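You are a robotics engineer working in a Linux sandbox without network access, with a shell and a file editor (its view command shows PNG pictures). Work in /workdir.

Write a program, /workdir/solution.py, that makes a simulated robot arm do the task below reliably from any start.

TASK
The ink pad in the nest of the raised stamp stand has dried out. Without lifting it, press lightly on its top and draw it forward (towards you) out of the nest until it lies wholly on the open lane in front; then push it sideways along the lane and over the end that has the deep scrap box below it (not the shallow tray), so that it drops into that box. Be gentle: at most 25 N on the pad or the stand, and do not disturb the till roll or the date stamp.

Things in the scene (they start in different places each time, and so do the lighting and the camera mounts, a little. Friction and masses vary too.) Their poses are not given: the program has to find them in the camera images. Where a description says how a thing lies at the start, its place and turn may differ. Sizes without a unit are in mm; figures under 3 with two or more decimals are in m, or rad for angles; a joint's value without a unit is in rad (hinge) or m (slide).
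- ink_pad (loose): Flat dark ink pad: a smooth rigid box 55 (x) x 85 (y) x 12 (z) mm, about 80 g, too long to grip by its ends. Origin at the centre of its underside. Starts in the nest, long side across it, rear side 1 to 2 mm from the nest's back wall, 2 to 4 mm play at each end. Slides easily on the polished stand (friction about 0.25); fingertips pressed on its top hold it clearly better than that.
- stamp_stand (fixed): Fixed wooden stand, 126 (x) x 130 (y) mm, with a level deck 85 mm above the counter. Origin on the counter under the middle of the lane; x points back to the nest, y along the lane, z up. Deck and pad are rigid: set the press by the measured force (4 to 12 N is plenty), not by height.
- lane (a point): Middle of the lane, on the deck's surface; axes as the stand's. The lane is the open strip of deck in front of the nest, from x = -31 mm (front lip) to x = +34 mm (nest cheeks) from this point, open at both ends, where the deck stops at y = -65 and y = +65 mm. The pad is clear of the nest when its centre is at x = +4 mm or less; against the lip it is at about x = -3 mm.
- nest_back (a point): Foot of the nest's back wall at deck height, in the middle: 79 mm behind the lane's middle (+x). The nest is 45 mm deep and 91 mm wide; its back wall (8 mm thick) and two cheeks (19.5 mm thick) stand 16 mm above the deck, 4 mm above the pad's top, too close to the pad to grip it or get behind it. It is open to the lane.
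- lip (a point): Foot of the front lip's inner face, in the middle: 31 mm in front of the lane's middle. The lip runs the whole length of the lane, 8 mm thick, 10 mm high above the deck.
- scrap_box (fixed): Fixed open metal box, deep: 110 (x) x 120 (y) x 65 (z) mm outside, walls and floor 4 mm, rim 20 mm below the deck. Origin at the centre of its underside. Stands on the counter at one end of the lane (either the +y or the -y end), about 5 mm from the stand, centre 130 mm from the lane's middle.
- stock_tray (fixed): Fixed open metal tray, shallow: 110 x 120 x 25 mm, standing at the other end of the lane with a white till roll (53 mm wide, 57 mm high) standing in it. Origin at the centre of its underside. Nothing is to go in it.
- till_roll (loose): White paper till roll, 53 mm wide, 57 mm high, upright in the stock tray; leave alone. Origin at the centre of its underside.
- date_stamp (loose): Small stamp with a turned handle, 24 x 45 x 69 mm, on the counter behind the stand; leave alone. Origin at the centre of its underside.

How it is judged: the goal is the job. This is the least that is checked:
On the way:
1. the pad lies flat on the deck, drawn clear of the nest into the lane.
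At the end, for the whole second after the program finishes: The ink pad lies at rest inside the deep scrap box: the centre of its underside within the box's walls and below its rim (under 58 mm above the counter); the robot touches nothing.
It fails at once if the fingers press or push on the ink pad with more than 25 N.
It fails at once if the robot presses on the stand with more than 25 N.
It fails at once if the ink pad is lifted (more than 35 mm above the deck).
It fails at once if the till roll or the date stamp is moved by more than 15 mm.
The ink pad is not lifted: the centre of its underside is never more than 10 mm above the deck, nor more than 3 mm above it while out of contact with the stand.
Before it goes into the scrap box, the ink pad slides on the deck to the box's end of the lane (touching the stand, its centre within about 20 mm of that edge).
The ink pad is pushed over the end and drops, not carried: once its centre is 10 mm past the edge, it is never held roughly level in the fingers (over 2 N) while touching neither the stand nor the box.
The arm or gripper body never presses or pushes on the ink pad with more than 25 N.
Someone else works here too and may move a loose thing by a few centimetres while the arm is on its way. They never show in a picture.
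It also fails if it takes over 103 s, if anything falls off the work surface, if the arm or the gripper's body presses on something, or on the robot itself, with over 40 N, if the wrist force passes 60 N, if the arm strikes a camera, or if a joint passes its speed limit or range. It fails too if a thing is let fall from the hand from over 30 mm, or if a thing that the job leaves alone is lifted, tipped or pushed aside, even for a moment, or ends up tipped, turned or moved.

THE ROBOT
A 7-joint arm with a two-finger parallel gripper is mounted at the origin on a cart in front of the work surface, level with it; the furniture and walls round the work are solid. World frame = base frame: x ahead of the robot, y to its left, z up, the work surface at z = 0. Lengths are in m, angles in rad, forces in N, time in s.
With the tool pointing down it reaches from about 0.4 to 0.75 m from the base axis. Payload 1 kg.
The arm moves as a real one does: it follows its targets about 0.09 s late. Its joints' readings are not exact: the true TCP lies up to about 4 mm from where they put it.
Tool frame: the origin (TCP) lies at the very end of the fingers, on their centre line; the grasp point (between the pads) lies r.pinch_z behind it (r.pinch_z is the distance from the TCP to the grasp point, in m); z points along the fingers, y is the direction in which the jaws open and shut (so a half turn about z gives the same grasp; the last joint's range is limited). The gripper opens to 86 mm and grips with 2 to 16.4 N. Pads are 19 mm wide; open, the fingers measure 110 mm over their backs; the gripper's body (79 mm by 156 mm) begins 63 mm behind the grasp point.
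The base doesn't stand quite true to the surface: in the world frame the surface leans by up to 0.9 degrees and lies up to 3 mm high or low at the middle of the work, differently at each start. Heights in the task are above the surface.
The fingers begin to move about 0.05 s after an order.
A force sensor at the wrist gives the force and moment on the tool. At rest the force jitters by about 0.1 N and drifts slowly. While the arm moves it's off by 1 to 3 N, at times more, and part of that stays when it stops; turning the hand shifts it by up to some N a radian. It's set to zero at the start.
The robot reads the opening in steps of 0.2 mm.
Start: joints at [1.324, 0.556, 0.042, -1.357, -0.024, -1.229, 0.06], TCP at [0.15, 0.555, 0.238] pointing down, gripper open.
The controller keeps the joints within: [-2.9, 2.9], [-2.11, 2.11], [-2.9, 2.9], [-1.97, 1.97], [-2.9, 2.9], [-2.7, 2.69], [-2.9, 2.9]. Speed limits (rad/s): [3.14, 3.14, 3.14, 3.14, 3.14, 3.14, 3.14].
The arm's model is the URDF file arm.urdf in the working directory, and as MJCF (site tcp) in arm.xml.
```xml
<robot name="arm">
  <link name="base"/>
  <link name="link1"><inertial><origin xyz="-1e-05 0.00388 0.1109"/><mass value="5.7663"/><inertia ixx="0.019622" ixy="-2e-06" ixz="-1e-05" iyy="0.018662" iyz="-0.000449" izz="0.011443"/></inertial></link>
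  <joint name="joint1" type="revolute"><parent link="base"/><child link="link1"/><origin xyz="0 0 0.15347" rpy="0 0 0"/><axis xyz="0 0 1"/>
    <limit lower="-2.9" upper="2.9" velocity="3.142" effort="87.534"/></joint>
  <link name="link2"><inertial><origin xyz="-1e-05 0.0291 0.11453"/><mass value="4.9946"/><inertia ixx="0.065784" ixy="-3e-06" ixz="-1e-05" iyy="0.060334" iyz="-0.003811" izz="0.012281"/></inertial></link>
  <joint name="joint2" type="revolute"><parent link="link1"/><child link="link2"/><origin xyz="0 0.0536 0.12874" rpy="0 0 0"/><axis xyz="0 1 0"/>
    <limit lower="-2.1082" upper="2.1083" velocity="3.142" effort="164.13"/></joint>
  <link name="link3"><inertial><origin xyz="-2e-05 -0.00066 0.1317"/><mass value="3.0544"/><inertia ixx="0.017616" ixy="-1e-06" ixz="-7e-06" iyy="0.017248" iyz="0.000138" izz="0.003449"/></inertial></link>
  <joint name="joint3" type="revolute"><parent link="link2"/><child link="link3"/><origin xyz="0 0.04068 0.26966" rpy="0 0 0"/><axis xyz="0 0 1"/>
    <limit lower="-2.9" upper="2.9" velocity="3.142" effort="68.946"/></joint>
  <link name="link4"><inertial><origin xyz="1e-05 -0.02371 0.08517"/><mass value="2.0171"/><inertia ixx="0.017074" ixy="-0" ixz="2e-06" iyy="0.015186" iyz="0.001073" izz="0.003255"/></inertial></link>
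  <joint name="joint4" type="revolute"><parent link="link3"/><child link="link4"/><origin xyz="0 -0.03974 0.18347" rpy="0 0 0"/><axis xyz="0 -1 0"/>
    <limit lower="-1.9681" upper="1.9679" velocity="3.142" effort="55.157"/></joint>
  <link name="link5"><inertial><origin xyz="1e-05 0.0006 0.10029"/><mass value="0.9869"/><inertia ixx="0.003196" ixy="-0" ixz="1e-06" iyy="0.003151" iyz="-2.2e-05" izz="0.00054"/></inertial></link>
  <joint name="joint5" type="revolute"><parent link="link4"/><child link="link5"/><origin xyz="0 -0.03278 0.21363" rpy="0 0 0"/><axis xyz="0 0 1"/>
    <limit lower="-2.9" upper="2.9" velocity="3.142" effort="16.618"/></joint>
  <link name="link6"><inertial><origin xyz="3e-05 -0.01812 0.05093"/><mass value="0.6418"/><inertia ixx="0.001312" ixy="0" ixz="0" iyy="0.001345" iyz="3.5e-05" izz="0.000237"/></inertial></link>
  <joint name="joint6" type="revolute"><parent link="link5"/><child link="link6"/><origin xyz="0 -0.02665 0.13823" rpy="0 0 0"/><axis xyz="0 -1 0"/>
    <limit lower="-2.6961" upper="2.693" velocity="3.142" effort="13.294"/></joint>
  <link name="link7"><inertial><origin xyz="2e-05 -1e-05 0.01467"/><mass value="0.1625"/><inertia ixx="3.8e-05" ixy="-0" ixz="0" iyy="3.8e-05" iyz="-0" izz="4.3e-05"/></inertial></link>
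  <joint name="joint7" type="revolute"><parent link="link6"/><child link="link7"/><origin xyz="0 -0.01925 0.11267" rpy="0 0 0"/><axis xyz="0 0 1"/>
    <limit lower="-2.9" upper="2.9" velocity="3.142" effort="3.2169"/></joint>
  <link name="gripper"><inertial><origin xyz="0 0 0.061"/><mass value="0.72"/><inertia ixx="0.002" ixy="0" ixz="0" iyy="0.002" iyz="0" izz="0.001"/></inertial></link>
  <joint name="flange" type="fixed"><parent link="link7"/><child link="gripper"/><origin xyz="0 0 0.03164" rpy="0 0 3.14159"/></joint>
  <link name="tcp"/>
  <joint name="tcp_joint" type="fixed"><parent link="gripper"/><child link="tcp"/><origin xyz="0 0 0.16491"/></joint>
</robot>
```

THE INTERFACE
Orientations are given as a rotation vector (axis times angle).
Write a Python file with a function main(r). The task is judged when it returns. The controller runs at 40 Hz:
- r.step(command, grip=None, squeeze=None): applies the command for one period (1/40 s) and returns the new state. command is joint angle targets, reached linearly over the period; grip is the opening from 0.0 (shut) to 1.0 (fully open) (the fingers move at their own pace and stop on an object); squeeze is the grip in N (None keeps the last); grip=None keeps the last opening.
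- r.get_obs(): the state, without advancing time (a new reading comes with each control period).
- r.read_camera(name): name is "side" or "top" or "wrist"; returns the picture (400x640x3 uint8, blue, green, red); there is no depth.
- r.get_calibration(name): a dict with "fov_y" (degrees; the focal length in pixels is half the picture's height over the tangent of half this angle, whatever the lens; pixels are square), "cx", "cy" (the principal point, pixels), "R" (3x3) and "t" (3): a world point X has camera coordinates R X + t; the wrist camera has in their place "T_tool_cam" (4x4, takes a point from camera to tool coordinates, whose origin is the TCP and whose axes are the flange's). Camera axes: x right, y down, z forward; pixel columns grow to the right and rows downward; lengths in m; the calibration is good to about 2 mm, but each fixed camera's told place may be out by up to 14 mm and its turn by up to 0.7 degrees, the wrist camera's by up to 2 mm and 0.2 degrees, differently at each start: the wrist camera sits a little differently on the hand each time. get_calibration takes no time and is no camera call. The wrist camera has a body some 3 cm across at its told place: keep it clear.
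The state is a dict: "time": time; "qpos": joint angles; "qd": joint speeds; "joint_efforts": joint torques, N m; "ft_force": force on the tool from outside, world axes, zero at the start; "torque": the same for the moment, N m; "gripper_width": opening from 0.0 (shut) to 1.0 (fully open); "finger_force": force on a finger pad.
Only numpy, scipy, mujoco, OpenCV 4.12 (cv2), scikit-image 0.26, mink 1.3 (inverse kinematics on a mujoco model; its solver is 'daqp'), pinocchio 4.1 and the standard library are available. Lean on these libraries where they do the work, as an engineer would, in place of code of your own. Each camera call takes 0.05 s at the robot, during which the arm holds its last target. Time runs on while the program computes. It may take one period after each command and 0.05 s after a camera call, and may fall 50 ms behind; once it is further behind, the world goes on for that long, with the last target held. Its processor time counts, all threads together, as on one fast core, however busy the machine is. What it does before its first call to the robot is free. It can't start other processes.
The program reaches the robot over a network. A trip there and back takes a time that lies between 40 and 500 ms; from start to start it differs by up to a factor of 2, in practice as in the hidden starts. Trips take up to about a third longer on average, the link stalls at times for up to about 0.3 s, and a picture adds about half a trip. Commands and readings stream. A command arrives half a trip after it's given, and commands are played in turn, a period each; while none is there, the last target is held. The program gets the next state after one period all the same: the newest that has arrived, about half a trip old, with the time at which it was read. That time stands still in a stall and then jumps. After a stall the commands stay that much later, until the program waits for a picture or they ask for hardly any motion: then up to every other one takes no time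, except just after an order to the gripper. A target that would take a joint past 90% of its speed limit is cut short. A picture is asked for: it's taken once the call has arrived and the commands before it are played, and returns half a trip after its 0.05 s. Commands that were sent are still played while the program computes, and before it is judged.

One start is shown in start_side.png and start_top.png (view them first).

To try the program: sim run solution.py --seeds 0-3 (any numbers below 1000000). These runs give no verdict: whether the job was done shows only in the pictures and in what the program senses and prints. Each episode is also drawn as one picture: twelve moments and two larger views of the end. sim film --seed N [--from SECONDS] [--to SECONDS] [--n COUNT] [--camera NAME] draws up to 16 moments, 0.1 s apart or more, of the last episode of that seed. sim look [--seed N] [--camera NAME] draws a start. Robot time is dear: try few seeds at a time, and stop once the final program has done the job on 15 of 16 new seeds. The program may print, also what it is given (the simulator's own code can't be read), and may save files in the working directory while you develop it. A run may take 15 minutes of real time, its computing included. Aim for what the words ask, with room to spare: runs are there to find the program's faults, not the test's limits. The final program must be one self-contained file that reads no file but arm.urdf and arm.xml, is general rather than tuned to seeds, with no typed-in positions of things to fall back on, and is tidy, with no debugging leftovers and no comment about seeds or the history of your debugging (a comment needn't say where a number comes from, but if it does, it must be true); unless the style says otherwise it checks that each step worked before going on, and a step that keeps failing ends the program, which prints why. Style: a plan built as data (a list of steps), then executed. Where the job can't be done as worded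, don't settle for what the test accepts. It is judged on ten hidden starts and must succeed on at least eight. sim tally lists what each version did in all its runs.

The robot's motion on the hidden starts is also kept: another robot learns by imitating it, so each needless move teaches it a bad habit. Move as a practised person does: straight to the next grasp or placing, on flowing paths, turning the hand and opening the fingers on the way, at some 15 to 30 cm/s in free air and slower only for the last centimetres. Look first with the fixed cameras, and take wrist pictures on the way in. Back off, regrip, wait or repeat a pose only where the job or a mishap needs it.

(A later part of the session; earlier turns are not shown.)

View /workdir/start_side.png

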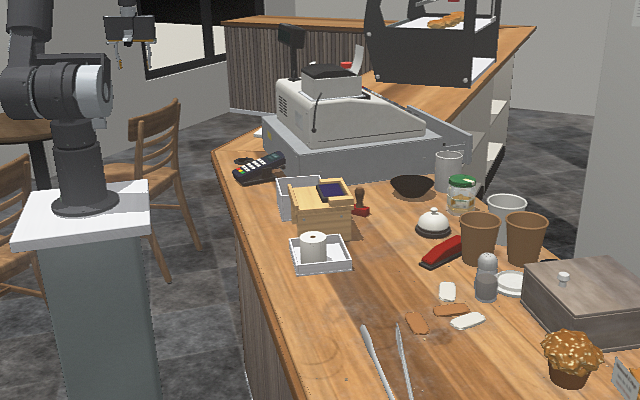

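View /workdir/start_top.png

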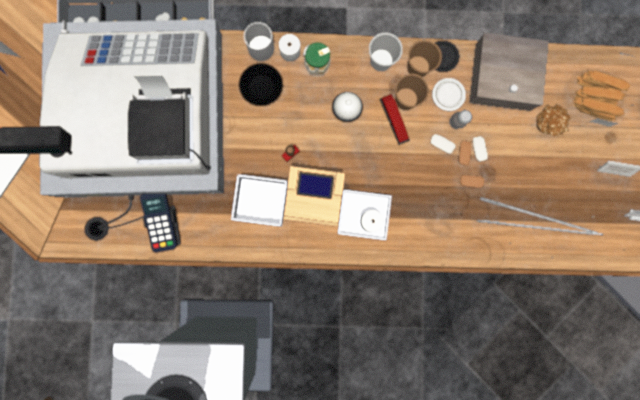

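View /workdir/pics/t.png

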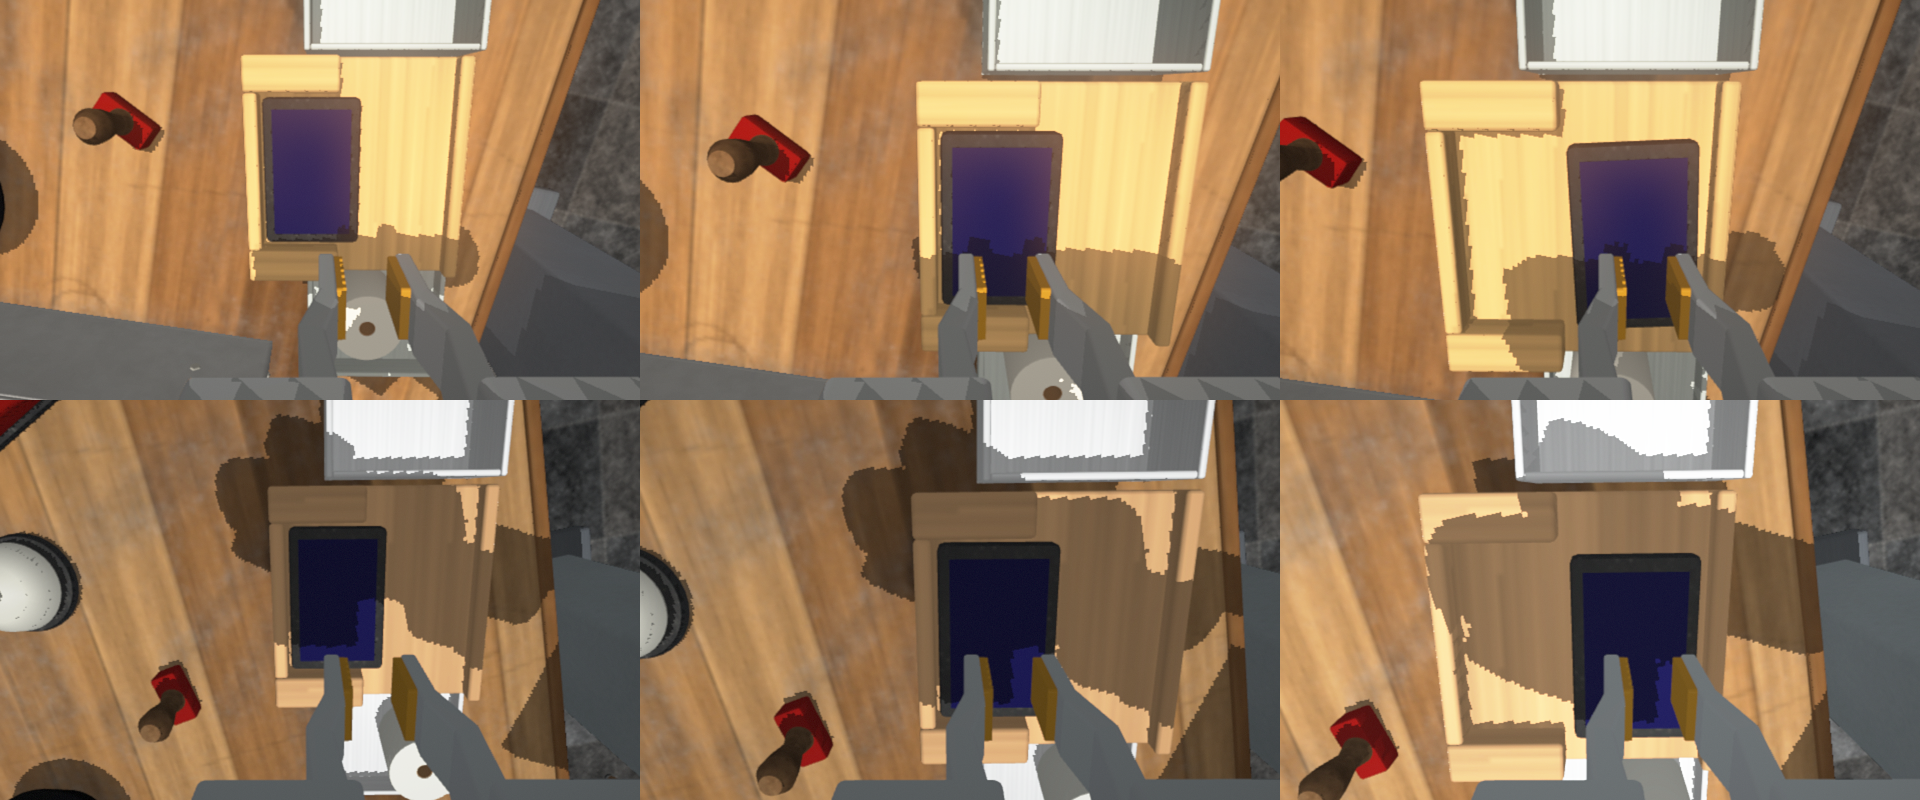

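```bash
cd /workdir; cat > p2.py <<'E'
import numpy as np,pickle,glob,cv2,sys,mujoco
m=mujoco.MjModel.from_xml_path('arm.xml');D=mujoco.MjData(m)
np.set_printoptions(precision=2,suppress=True,linewidth=220)
f=sorted(glob.glob('data/exp_*'))[-1]
L,pics,*_=pickle.load(open(f,'rb'))
f0=L[420]['ft_force']
for i,l in enumerate(L):
    if i>=390 and i%3==0 or 200<i<390 and i%8==0:
        D.qpos[:]=l['qpos'];mujoco.mj_forward(m,D);J=np.zeros((3,7));mujoco.mj_jacSite(m,D,J,None,0)
        k=[0,1,3,5];c=L[i-22]['cmd']
        print(i,l['tag'],'%.2f'%l['time'],'err',((c-l['qpos'])*1000)[k],'tau',(l['joint_efforts']-D.qfrc_bias)[k],'ext',(J.T@(l['ft_force']-f0))[k],'qd',l['qd'][k]*100,(l['ft_force']-f0).round(1))
E
python p2.py; python -c "import matplotlib"
```

```text
208 hover 5.73 err [-0.99  0.89  2.01 -0.92] tau [-3.52 10.26  3.04 -0.71] ext [-0.16 -0.37  0.45  0.2 ] qd [-4.58  3.88  6.97 -3.24] [ 0.4 -0.6  0.5]
216 hover 5.94 err [-0.5   0.2   0.46 -0.16] tau [-3.81 10.57  3.11 -0.7 ] ext [-0.1   0.03  0.08  0.07] qd [-0.71  0.68  1.27 -0.62] [ 0.1 -0.3 -0.1]
224 hover 6.14 err [-0.54  0.18  0.12 -0.01] tau [-4.13 10.9   3.18 -0.67] ext [-0.08  0.01  0.03  0.03] qd [-0.04 -0.11 -0.09 -0.15] [ 0.  -0.2 -0. ]
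232 d1 7.09 err [ 0.04  0.15 -0.    0.03] tau [-4.12 12.29  3.19 -0.63] ext [-0.08  0.1  -0.07 -0.01] qd [-0.23 -0.    0.15  0.03] [-0.1 -0.1 -0.2]
240 d1 7.28 err [0.   0.18 0.01 0.02] tau [-4.05 12.57  3.2  -0.63] ext [-0.01 -0.02  0.05  0.04] qd [0.13 0.01 0.06 0.07] [ 0.1 -0.1  0. ]
248 d1 7.47 err [ 0.02  0.15 -0.    0.02] tau [-4.07 12.86  3.2  -0.58] ext [-0.05  0.09 -0.    0.04] qd [-0.12  0.1   0.01  0.08] [ 0.1 -0.1 -0.2]
256 d1 7.69 err [-0.03 -1.4  -1.17  0.64] tau [-4.1  12.36  0.17  0.79] ext [-0.08 -0.09 -0.05 -0.08] qd [-0.26  4.51  0.37  8.73] [-0.3  0.   0.2]
264 d1 7.88 err [-0.11  0.35 -6.    0.55] tau [-4.22 14.47 -3.83  0.77] ext [ 0.01 -0.65  0.32 -0.01] qd [ -0.06  14.63 -11.27  20.07] [-0.   0.   1.1]
272 d1 8.08 err [-0.08 -1.42 -1.33  0.92] tau [-4.42  9.65 -2.82  0.71] ext [ 0.04  0.06 -0.    0.02] qd [ 0.08 13.03 -5.87 17.54] [ 0.1  0.  -0.1]
280 d1 8.28 err [-0.09 -1.07 -0.37  0.78] tau [-4.49  8.72 -2.77  0.7 ] ext [-0.17  0.19 -0.04  0.04] qd [ 0.03  1.11 -0.44  3.06] [-0.  -0.3 -0.3]
288 d2 9.19 err [ 0.53 -0.45  0.07 -0.03] tau [-4.08  4.88 -3.22  0.71] ext [-0.29 -0.05  0.08  0.04] qd [ 0.23  0.09 -0.15 -0.13] [-0.1 -0.5  0. ]
296 d2 9.42 err [ 0.55 -0.45  0.08 -0.  ] tau [-4.08  3.97 -3.17  0.68] ext [-0.18 -0.01  0.05  0.04] qd [ 0.22  0.08 -0.25 -0.11] [-0.1 -0.3 -0. ]
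304 d2 9.61 err [ 0.6  -0.47  0.12 -0.24] tau [-3.97  5.22 -3.6   0.69] ext [-0.18 -0.15  0.16  0.06] qd [ 0.13 -0.03 -0.4   2.33] [ 0.  -0.4  0.2]
312 d2 9.81 err [ 0.59  2.6  -0.24 -0.01] tau [-3.45 13.1  -3.57  0.76] ext [-0.24 -0.21  0.16  0.04] qd [-0.    3.12 -3.19  6.9 ] [-0.1 -0.4  0.3]
320 d2 10.00 err [ 0.59  2.87 -1.47  3.61] tau [-2.95 11.33 -3.1   0.73] ext [ 0.06  0.23 -0.18 -0.05] qd [-0.11  9.17 -7.75 14.2 ] [-0.1  0.2 -0.3]
328 d2 10.21 err [ 0.6   0.16 -0.22  1.71] tau [-2.3   9.61 -2.83  0.69] ext [-0.18  0.27 -0.22 -0.07] qd [-0.04  4.44 -3.46  7.8 ] [-0.3 -0.1 -0.4]
336 touch 10.41 err [ 0.56 -0.12 -0.15  0.07] tau [-1.71  9.88 -3.    0.67] ext [-0.2  -0.08  0.01 -0.02] qd [ 0.01 -0.39  0.36  0.34] [-0.2 -0.2  0.1]
344 touch 10.61 err [ 0.58 -0.09 -0.17 -0.1 ] tau [-1.15  9.37 -3.04  0.67] ext [-0.24 -0.05  0.1   0.06] qd [ 0.07 -0.18  0.34  0.1 ] [-0.1 -0.4  0. ]
352 touch 10.81 err [ 0.58 -0.09 -0.18 -0.12] tau [-0.54  9.22 -3.04  0.66] ext [-0.23 -0.16  0.13  0.04] qd [-0.   -0.07 -0.03  0.16] [-0.1 -0.4  0.2]
360 touch 11.00 err [ 0.56  0.64 -0.73 -0.06] tau [ 0.   12.07 -3.57  0.72] ext [-0.08  0.01  0.1   0.08] qd [-0.03 -0.08 -0.08  0.88] [ 0.1 -0.3 -0.1]
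368 touch 11.19 err [0.56 0.15 0.18 0.1 ] tau [ 0.49 10.46 -3.03  0.72] ext [-0.19  0.15 -0.14 -0.05] qd [ 0.03  1.24 -0.8   0.66] [-0.3 -0.2 -0.2]
376 touch 11.41 err [ 0.56  0.02 -0.04  0.09] tau [ 1.14 10.98 -3.12  0.71] ext [-0.27  0.02  0.1   0.09] qd [ 0.05  0.7  -0.52  0.99] [-0.  -0.5 -0.1]
384 touch 11.61 err [ 0.57  0.   -0.04  0.06] tau [ 1.71 10.99 -3.11  0.68] ext [-0.24 -0.02  0.01  0.  ] qd [-0.06  0.57 -0.38  1.07] [-0.2 -0.3  0. ]
390 touch 11.76 err [ 0.57  0.02 -0.05  0.07] tau [ 2.1  10.97 -3.1   0.68] ext [-0.18 -0.1   0.11  0.05] qd [-0.07  0.59 -0.57  1.03] [-0.  -0.3  0.1]
393 touch 11.83 err [ 0.55  0.04 -0.01  0.06] tau [ 2.29 10.99 -3.16  0.65] ext [-0.2   0.01  0.04  0.04] qd [ 0.07  0.6  -0.62  0.82] [-0.1 -0.3 -0. ]
396 touch 11.91 err [ 0.58  0.05 -0.05  0.07] tau [ 2.55 10.99 -3.13  0.73] ext [-0.16 -0.16  0.18  0.08] qd [-0.03  0.57 -0.22  1.22] [ 0.1 -0.4  0.2]
399 touch 11.97 err [ 0.58  0.13 -0.09  0.25] tau [ 2.69 11.01 -3.16  0.69] ext [-0.09  0.01  0.06  0.05] qd [-0.02  0.57 -0.37  1.16] [ 0.  -0.2 -0.1]
402 touch 12.06 err [ 0.56  0.02 -0.05  0.09] tau [ 2.99 10.98 -3.13  0.71] ext [-0.05 -0.02  0.09  0.06] qd [-0.01  0.64 -0.22  0.84] [ 0.1 -0.2 -0. ]
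405 touch 12.12 err [ 0.57  0.11 -0.09  0.15] tau [ 3.18 10.95 -3.09  0.71] ext [-0.15 -0.11  0.19  0.11] qd [-0.    0.67 -0.49  1.1 ] [ 0.2 -0.4  0.1]
408 touch 12.21 err [ 0.6   0.02 -0.03  0.04] tau [ 3.42 11.   -3.15  0.69] ext [-0.24 -0.11  0.1   0.03] qd [ 0.06  0.59 -0.58  1.1 ] [-0.1 -0.4  0.1]
411 touch 12.27 err [ 0.58  0.14 -0.11  0.25] tau [ 3.6  10.98 -3.15  0.7 ] ext [-0.25 -0.01  0.05  0.03] qd [-0.04  0.77 -0.48  1.24] [-0.1 -0.4 -0. ]
414 touch 12.35 err [ 0.54  0.1  -0.08  0.17] tau [ 3.84 10.96 -3.13  0.72] ext [-0.06 -0.02  0.07  0.05] qd [ 0.07  0.79 -0.54  0.95] [ 0.1 -0.2 -0. ]
417 touch 12.43 err [ 0.57  0.06 -0.07  0.17] tau [ 4.02 10.98 -3.15  0.69] ext [-0.06  0.06 -0.04 -0.01] qd [-0.1   0.59 -0.36  1.03] [-0.1 -0.1 -0.1]
420 touch 12.51 err [ 0.61  0.04 -0.05  0.1 ] tau [ 4.27 10.98 -3.14  0.7 ] ext [0. 0. 0. 0.] qd [-0.05  0.52 -0.42  0.84] [0. 0. 0.]
423 touch 12.58 err [ 0.53  0.02 -0.05  0.07] tau [ 3.63 10.94 -3.14  0.7 ] ext [-0.07 -0.05  0.08  0.04] qd [ 0.34  0.41 -0.33  0.83] [ 0.1 -0.2  0. ]
426 touch 12.65 err [ 0.22  0.07 -0.13  0.32] tau [ 3.6  10.96 -3.15  0.71] ext [-0.23 -0.88  0.46  0.03] qd [ 0.94  0.35  0.65 -0.6 ] [-0.1 -0.4  1.4]
429 touch 12.72 err [-0.07  0.52 -0.46  0.87] tau [ 3.55 11.76 -3.34  0.82] ext [-0.24 -0.75  0.25 -0.08] qd [ 0.08  0.17  0.27 -0.  ] [-0.4 -0.2  1.3]
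432 touch 12.81 err [-0.16  0.9  -0.75  1.54] tau [ 3.6  12.64 -3.56  1.01] ext [ 0.02 -1.86  0.6  -0.22] qd [ 0.21 -0.04  0.11  0.08] [-0.6  0.4  3.2]
435 hold 12.88 err [-0.24  1.33 -1.01  2.14] tau [ 3.49 13.52 -3.8   1.18] ext [-0.06 -2.81  0.86 -0.37] qd [ 0.05 -0.04  0.19  0.2 ] [-1.   0.6  4.8]
438 hold 12.96 err [-0.3   1.78 -1.31  2.86] tau [ 3.42 14.33 -3.99  1.33] ext [ 0.01 -3.75  1.16 -0.48] qd [ 0.14  0.07  0.23 -0.21] [-1.3  0.9  6.4]
441 hold 13.02 err [-0.35  2.18 -1.64  3.64] tau [ 3.39 14.82 -4.09  1.43] ext [ 0.1  -4.2   1.27 -0.56] qd [-0.02  0.08  0.1  -0.12] [-1.4  1.2  7.2]
444 hold 13.09 err [-0.43  2.61 -1.94  4.36] tau [ 3.36 15.32 -4.28  1.57] ext [ 0.08 -4.71  1.32 -0.71] qd [-0.14  0.08 -0.15  0.29] [-1.8  1.4  8.2]
447 hold 13.18 err [-0.47  3.02 -2.21  5.06] tau [ 3.34 16.06 -4.38  1.66] ext [ 0.15 -5.44  1.51 -0.82] qd [ 0.27 -0.05  0.11 -0.06] [-2.   1.8  9.4]
450 hold 13.26 err [-0.58  3.47 -2.52  5.77] tau [ 3.29 16.57 -4.53  1.78] ext [ 0.17 -6.06  1.74 -0.88] qd [ 0.02 -0.01  0.16  0.08] [-2.2  1.9 10.5]
453 hold 13.33 err [-0.63  3.9  -2.82  6.5 ] tau [ 3.23 17.1  -4.64  1.91] ext [ 0.19 -6.56  1.77 -1.04] qd [ 0.25 -0.13  0.04 -0.05] [-2.6  2.2 11.4]
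456 hold 13.38 err [-0.67  4.18 -3.04  7.02] tau [ 3.23 17.22 -4.67  1.91] ext [ 0.23 -6.84  1.91 -1.03] qd [ 0.2   0.04 -0.11 -0.09] [-2.5  2.2 11.8]
459 hold 13.48 err [-0.67  4.22 -3.02  6.97] tau [ 3.23 17.26 -4.69  1.95] ext [ 0.22 -6.87  1.82 -1.11] qd [-0.05 -0.14 -0.06 -0.2 ] [-2.7  2.4 12. ]
462 hold 13.55 err [-0.65  4.2  -2.99  6.93] tau [ 3.21 17.17 -4.71  1.98] ext [ 0.17 -6.9   1.87 -1.08] qd [-0.06 -0.04 -0.03 -0.  ] [-2.7  2.3 12. ]
465 hold 13.62 err [-0.67  4.19 -2.98  6.92] tau [ 3.22 17.19 -4.72  2.  ] ext [ 0.15 -6.91  1.87 -1.09] qd [-0.13 -0.04  0.03 -0.09] [-2.7  2.2 12. ]
468 hold 13.70 err [-0.69  4.2  -2.99  6.96] tau [ 3.21 17.16 -4.72  1.96] ext [ 0.22 -6.91  1.89 -1.07] qd [ 0.15 -0.03  0.01  0.02] [-2.6  2.3 12. ]
471 hold 13.78 err [-0.67  4.2  -3.01  6.95] tau [ 3.22 17.15 -4.71  2.02] ext [ 0.25 -6.93  1.84 -1.11] qd [-0.23 -0.07  0.02  0.04] [-2.7  2.4 12.1]
474 hold 13.86 err [-0.69  4.2  -2.99  6.95] tau [ 3.26 17.22 -4.68  1.98] ext [ 0.09 -6.86  1.83 -1.1 ] qd [0.12 0.08 0.04 0.08] [-2.8  2.2 11.9]
477 hold 13.93 err [-0.67  4.2  -3.01  6.93] tau [ 3.23 17.23 -4.67  1.95] ext [ 0.29 -7.    1.89 -1.1 ] qd [ 0.04  0.05 -0.09 -0.07] [-2.6  2.5 12.1]
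480 hold 14.01 err [-0.67  4.19 -2.99  6.97] tau [ 3.22 17.19 -4.68  2.01] ext [ 0.18 -6.92  1.83 -1.12] qd [-0.01  0.08 -0.08 -0.06] [-2.8  2.3 12. ]
483 hold 14.07 err [-0.68  4.19 -2.98  6.95] tau [ 3.25 17.21 -4.74  1.94] ext [ 0.18 -6.91  1.85 -1.1 ] qd [ 0.01  0.03 -0.   -0.06] [-2.7  2.3 12. ]
486 hold 14.15 err [-0.67  4.22 -2.98  6.95] tau [ 3.2  17.21 -4.69  1.99] ext [ 0.22 -6.92  1.83 -1.12] qd [-0.06 -0.06  0.08  0.08] [-2.8  2.4 12.1]
489 hold 14.23 err [-0.68  4.19 -2.98  6.96] tau [ 3.21 17.2  -4.71  1.97] ext [ 0.15 -7.    1.93 -1.07] qd [ 0.15  0.17  0.14 -0.04] [-2.7  2.2 12.1]
492 hold 14.29 err [-0.66  4.2  -2.99  6.93] tau [ 3.23 17.22 -4.73  2.  ] ext [ 0.26 -6.86  1.82 -1.1 ] qd [ 0.09 -0.02  0.05  0.07] [-2.7  2.4 11.9]
495 draw 14.38 err [-0.68  4.19 -2.99  6.93] tau [ 3.21 17.23 -4.72  1.97] ext [ 0.15 -6.83  1.82 -1.1 ] qd [ 0.06  0.25  0.01 -0.  ] [-2.8  2.3 11.9]
498 draw 14.45 err [-0.67  4.19 -2.99  6.95] tau [ 3.24 17.21 -4.72  1.96] ext [ 0.12 -6.94  1.86 -1.1 ] qd [-0.04 -0.08 -0.02 -0.06] [-2.8  2.2 12.1]
501 draw 14.53 err [-0.66  4.2  -3.    6.94] tau [ 3.25 17.22 -4.73  1.97] ext [ 0.24 -7.01  1.97 -1.05] qd [-0.11  0.07  0.14  0.1 ] [-2.6  2.3 12.1]
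504 draw 14.59 err [-0.66  4.19 -2.99  6.94] tau [ 3.22 17.2  -4.68  1.98] ext [ 0.25 -6.84  1.81 -1.11] qd [-0.2  -0.04  0.01 -0.07] [-2.7  2.4 11.9]
507 draw 14.68 err [-0.67  4.19 -3.01  6.94] tau [ 3.22 17.18 -4.7   1.98] ext [ 0.19 -6.87  1.81 -1.12] qd [ 0.13  0.09  0.09 -0.1 ] [-2.8  2.4 12. ]
510 draw 14.76 err [-0.68  4.18 -2.97  6.92] tau [ 3.24 17.22 -4.67  2.02] ext [ 0.19 -6.9   1.89 -1.07] qd [0.08 0.01 0.05 0.12] [-2.7  2.3 12. ]
513 draw 14.82 err [-0.69  4.2  -3.01  6.95] tau [ 3.21 17.18 -4.68  1.96] ext [ 0.22 -6.94  1.88 -1.09] qd [-0.17  0.06 -0.09  0.09] [-2.7  2.3 12.1]
516 draw 14.91 err [-0.66  4.2  -2.99  6.94] tau [ 3.12 16.61 -5.07  2.04] ext [ 0.19 -6.89  1.82 -1.12] qd [ 0.11  0.02 -0.07  0.26] [-2.8  2.4 12. ]
519 draw 14.98 err [-0.74  4.12 -3.1   6.69] tau [ 2.6  14.2  -5.15  1.97] ext [ 0.25 -7.48  2.12 -1.1 ] qd [ 0.12 -0.71 -1.78  2.08] [-2.7  2.4 12.9]
522 draw 15.04 err [-1.17  3.55 -4.26  6.65] tau [ 2.18 11.7  -5.58  1.96] ext [ 0.26 -8.46  2.64 -1.06] qd [ 0.2  -0.62 -1.52  1.72] [-2.6  2.4 14.4]
525 draw 15.13 err [-1.89  2.45 -6.46  6.22] tau [ 0.54  3.15 -7.05  1.92] ext [  0.63 -11.25   4.08  -0.97] qd [ 0.39 -1.39 -3.34  4.26] [-2.   2.7 18.8]
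528 draw 15.21 err [-3.09  0.83 -9.74  5.17] tau [-1.33  0.91 -8.62  1.72] ext [  0.71 -13.71   5.65  -0.66] qd [-0.07 -3.73 -7.9   9.88] [-1.2  2.2 22.5]
531 draw 15.28 err [ -4.43   0.02 -11.7    0.54] tau [-3.78  1.04 -9.2   0.97] ext [  0.9  -13.08   6.39   0.15] qd [  0.28  -5.71 -11.62  15.02] [ 1.   1.1 20.7]
534 draw 15.34 err [ -6.24  -1.92 -15.97  -3.04] tau [-5.7   0.43 -9.77  0.15] ext [  0.56 -12.1    6.87   0.88] qd [ -0.3   -6.8  -13.75  17.98] [ 2.5 -0.7 18.5]
537 draw 15.43 err [ -7.39  -1.52 -15.68 -11.44] tau [ -5.63  -0.89 -10.89  -0.86] ext [  0.92 -11.5    8.06   2.  ] qd [ -1.53  -8.59 -18.17   9.72] [ 5.7 -2.3 16.6]
540 draw 15.51 err [ -7.75  -1.47 -15.66 -10.04] tau [ -5.39  -0.24 -10.31  -0.6 ] ext [  0.9  -11.37   7.64   1.72] qd [ -3.54 -10.11 -21.2   10.99] [ 5.  -1.8 16.7]
543 draw 15.57 err [ -8.22  -2.43 -17.65  -9.26] tau [ -5.38  -0.27 -10.37  -0.68] ext [  0.74 -11.44   7.82   1.82] qd [ -3.18 -10.56 -22.08  11.43] [ 5.1 -2.2 16.9]
546 draw 15.66 err [ -8.1   -1.5  -15.81  -9.89] tau [ -5.37  -0.09 -10.18  -0.59] ext [  1.13 -11.04   7.81   1.92] qd [ -3.62 -10.48 -22.05  11.21] [ 5.7 -1.9 16.2]
549 draw 15.72 err [ -8.42  -2.3  -17.55  -8.8 ] tau [ -5.33   0.05 -10.09  -0.62] ext [  1.19 -11.23   7.75   1.81] qd [ -3.52 -10.33 -21.28  10.75] [ 5.5 -1.6 16.8]
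552 draw 15.78 err [ -9.31  -4.58 -22.32  -6.21] tau [-5.3   0.13 -9.97 -0.59] ext [  1.18 -10.89   7.43   1.68] qd [ -3.43  -9.57 -20.37  10.36] [ 5.1 -1.4 16.4]
555 draw 15.88 err [ -8.11  -1.31 -15.64  -9.46] tau [-5.22  0.32 -9.81 -0.58] ext [  1.2  -10.78   7.48   1.73] qd [ -2.99  -8.29 -17.01   8.57] [ 5.3 -1.5 16.3]
558 draw 15.95 err [ -8.33  -1.81 -16.7   -8.79] tau [-5.21  0.43 -9.69 -0.57] ext [  1.19 -10.7    7.31   1.63] qd [ -2.62  -6.99 -14.58   7.55] [ 5.1 -1.3 16.3]
561 draw 16.01 err [ -8.62  -2.53 -18.28  -7.86] tau [-5.17  0.51 -9.62 -0.53] ext [  1.01 -10.84   7.32   1.59] qd [ -2.43  -5.92 -12.15   6.08] [ 4.8 -1.4 16.7]
564 draw 16.10 err [ -8.18  -1.43 -15.95  -9.01] tau [-5.13  0.55 -9.56 -0.56] ext [  1.16 -10.73   7.45   1.71] qd [-1.58 -3.9  -7.98  4.02] [ 5.2 -1.5 16.5]
567 draw 16.19 err [ -7.96  -0.83 -14.79  -9.61] tau [-5.17  0.62 -9.51 -0.62] ext [  1.13 -10.59   7.4    1.72] qd [-0.8  -2.16 -4.35  2.18] [ 5.2 -1.5 16.3]
570 draw 16.25 err [ -8.03  -1.05 -15.25  -9.43] tau [-5.18  0.51 -9.55 -0.59] ext [  1.02 -10.66   7.41   1.7 ] qd [-0.56 -0.87 -2.33  1.36] [ 5.1 -1.7 16.4]
573 draw 16.33 err [ -8.04  -0.92 -14.95  -9.7 ] tau [-5.21  0.38 -9.65 -0.6 ] ext [  0.99 -10.71   7.37   1.65] qd [ 0.06 -0.39 -0.35  0.23] [ 4.9 -1.6 16.5]
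576 draw 16.40 err [ -8.05  -0.89 -14.92  -9.79] tau [-5.23  0.23 -9.74 -0.59] ext [  0.95 -10.71   7.35   1.64] qd [-0.02  0.21 -0.09 -0.02] [ 4.8 -1.6 16.6]
579 draw 16.48 err [ -8.03  -0.9  -14.94  -9.78] tau [-5.21  0.25 -9.72 -0.62] ext [  1.   -10.77   7.45   1.69] qd [ 0.18 -0.11 -0.1   0.07] [ 5.  -1.7 16.6]
582 draw 16.56 err [ -8.03  -0.9  -14.94  -9.81] tau [-5.23  0.26 -9.68 -0.56] ext [  0.97 -10.73   7.38   1.65] qd [ 0.08 -0.14  0.09 -0.22] [ 4.9 -1.6 16.6]
585 up 16.62 err [ -8.02  -0.9  -14.93  -9.79] tau [-5.21  0.26 -9.7  -0.57] ext [  1.02 -10.83   7.44   1.66] qd [-0.01  0.13  0.03  0.06] [ 4.9 -1.6 16.7]
588 up 16.71 err [ -8.02  -0.88 -14.94  -9.78] tau [-5.24  0.32 -9.76 -0.61] ext [  1.1  -10.82   7.46   1.68] qd [-0.15 -0.09  0.12 -0.14] [ 5.1 -1.5 16.7]
591 up 16.78 err [ -8.02  -0.87 -14.93  -9.81] tau [-5.21  0.23 -9.75 -0.6 ] ext [  0.98 -10.76   7.39   1.65] qd [-0.    0.08 -0.05  0.06] [ 4.9 -1.6 16.6]
594 up 16.86 err [ -8.    -0.88 -14.94  -9.78] tau [-5.23  0.25 -9.77 -0.59] ext [  1.03 -10.78   7.41   1.66] qd [ 0.   -0.03 -0.11 -0.02] [ 5.  -1.6 16.6]
597 up 16.93 err [ -8.04  -0.89 -14.92  -9.81] tau [-5.23  0.25 -9.75 -0.59] ext [  1.05 -10.82   7.45   1.67] qd [ 0.01 -0.08  0.06 -0.04] [ 5.  -1.6 16.7]
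600 up 17.01 err [ -8.04  -0.91 -14.93  -9.78] tau [-5.22  0.28 -9.71 -0.58] ext [  1.05 -10.76   7.41   1.66] qd [ 0.02  0.09  0.11 -0.04] [ 5.  -1.5 16.6]
603 up 17.08 err [ -8.03  -0.89 -14.92  -9.82] tau [-5.24  0.08 -9.65 -0.65] ext [  1.05 -10.79   7.43   1.67] qd [0.01 0.06 0.02 0.14] [ 5.  -1.5 16.7]
606 up 17.16 err [ -8.01  -0.89 -14.86  -9.89] tau [-5.23 -1.5  -9.05 -1.18] ext [  0.97 -10.59   7.3    1.64] qd [-0.39 -0.41 -0.66  0.58] [ 4.9 -1.6 16.3]
609 up 17.23 err [ -7.68  -1.36 -12.21  -9.59] tau [-5.22 -4.95 -6.86 -2.02] ext [ 0.16 -7.03  5.5   1.55] qd [ -1.37  -2.1   -3.74 -13.31] [ 4.  -2.7 10.4]
612 up 17.30 err [-6.71 -4.25 -5.87 -4.46] tau [-3.84 -8.59 -4.25 -1.06] ext [-0.3  -1.88  1.19  0.21] qd [ -1.4   -3.13  -6.34 -21.16] [ 0.2 -0.8  3. ]
615 up 17.38 err [-6.08 -9.24  1.28 -2.72] tau [ -4.   -17.18   0.07  -0.67] ext [-0.16  0.94 -0.46  0.  ] qd [ -0.61  -7.2    0.46 -16.84] [-0.2 -0.2 -1.6]
618 up 17.45 err [-5.45 -8.14  6.23 -3.  ] tau [ -4.49 -13.16   4.18  -0.7 ] ext [-0.19  0.47 -0.29 -0.04] qd [ -1.65 -17.     2.53 -23.29] [-0.3 -0.2 -0.8]
621 up 17.53 err [-3.54 -3.88  5.8  -1.63] tau [-3.9  -8.98  3.11 -0.68] ext [ 0.13  0.52 -0.22  0.03] qd [ -2.2  -12.8   10.29 -13.66] [ 0.2  0.1 -0.9]
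624 up 17.61 err [-2.37 -1.45  3.52 -2.09] tau [-4.05 -7.04  2.3  -0.67] ext [ 0.12 -0.19  0.05 -0.03] qd [-1.37 -7.45  6.2  -9.12] [0.  0.2 0.3]
627 up 17.68 err [-1.62 -0.64  2.51 -2.21] tau [-4.19 -7.65  2.45 -0.73] ext [-0.13 -0.15  0.06 -0.01] qd [-1.21 -1.57  1.95 -3.63] [-0.2 -0.2  0.3]
Traceback (most recent call last):
  File "<string>", line 1, in <module>
    import matplotlib
ModuleNotFoundError: No module named 'matplotlib'
```

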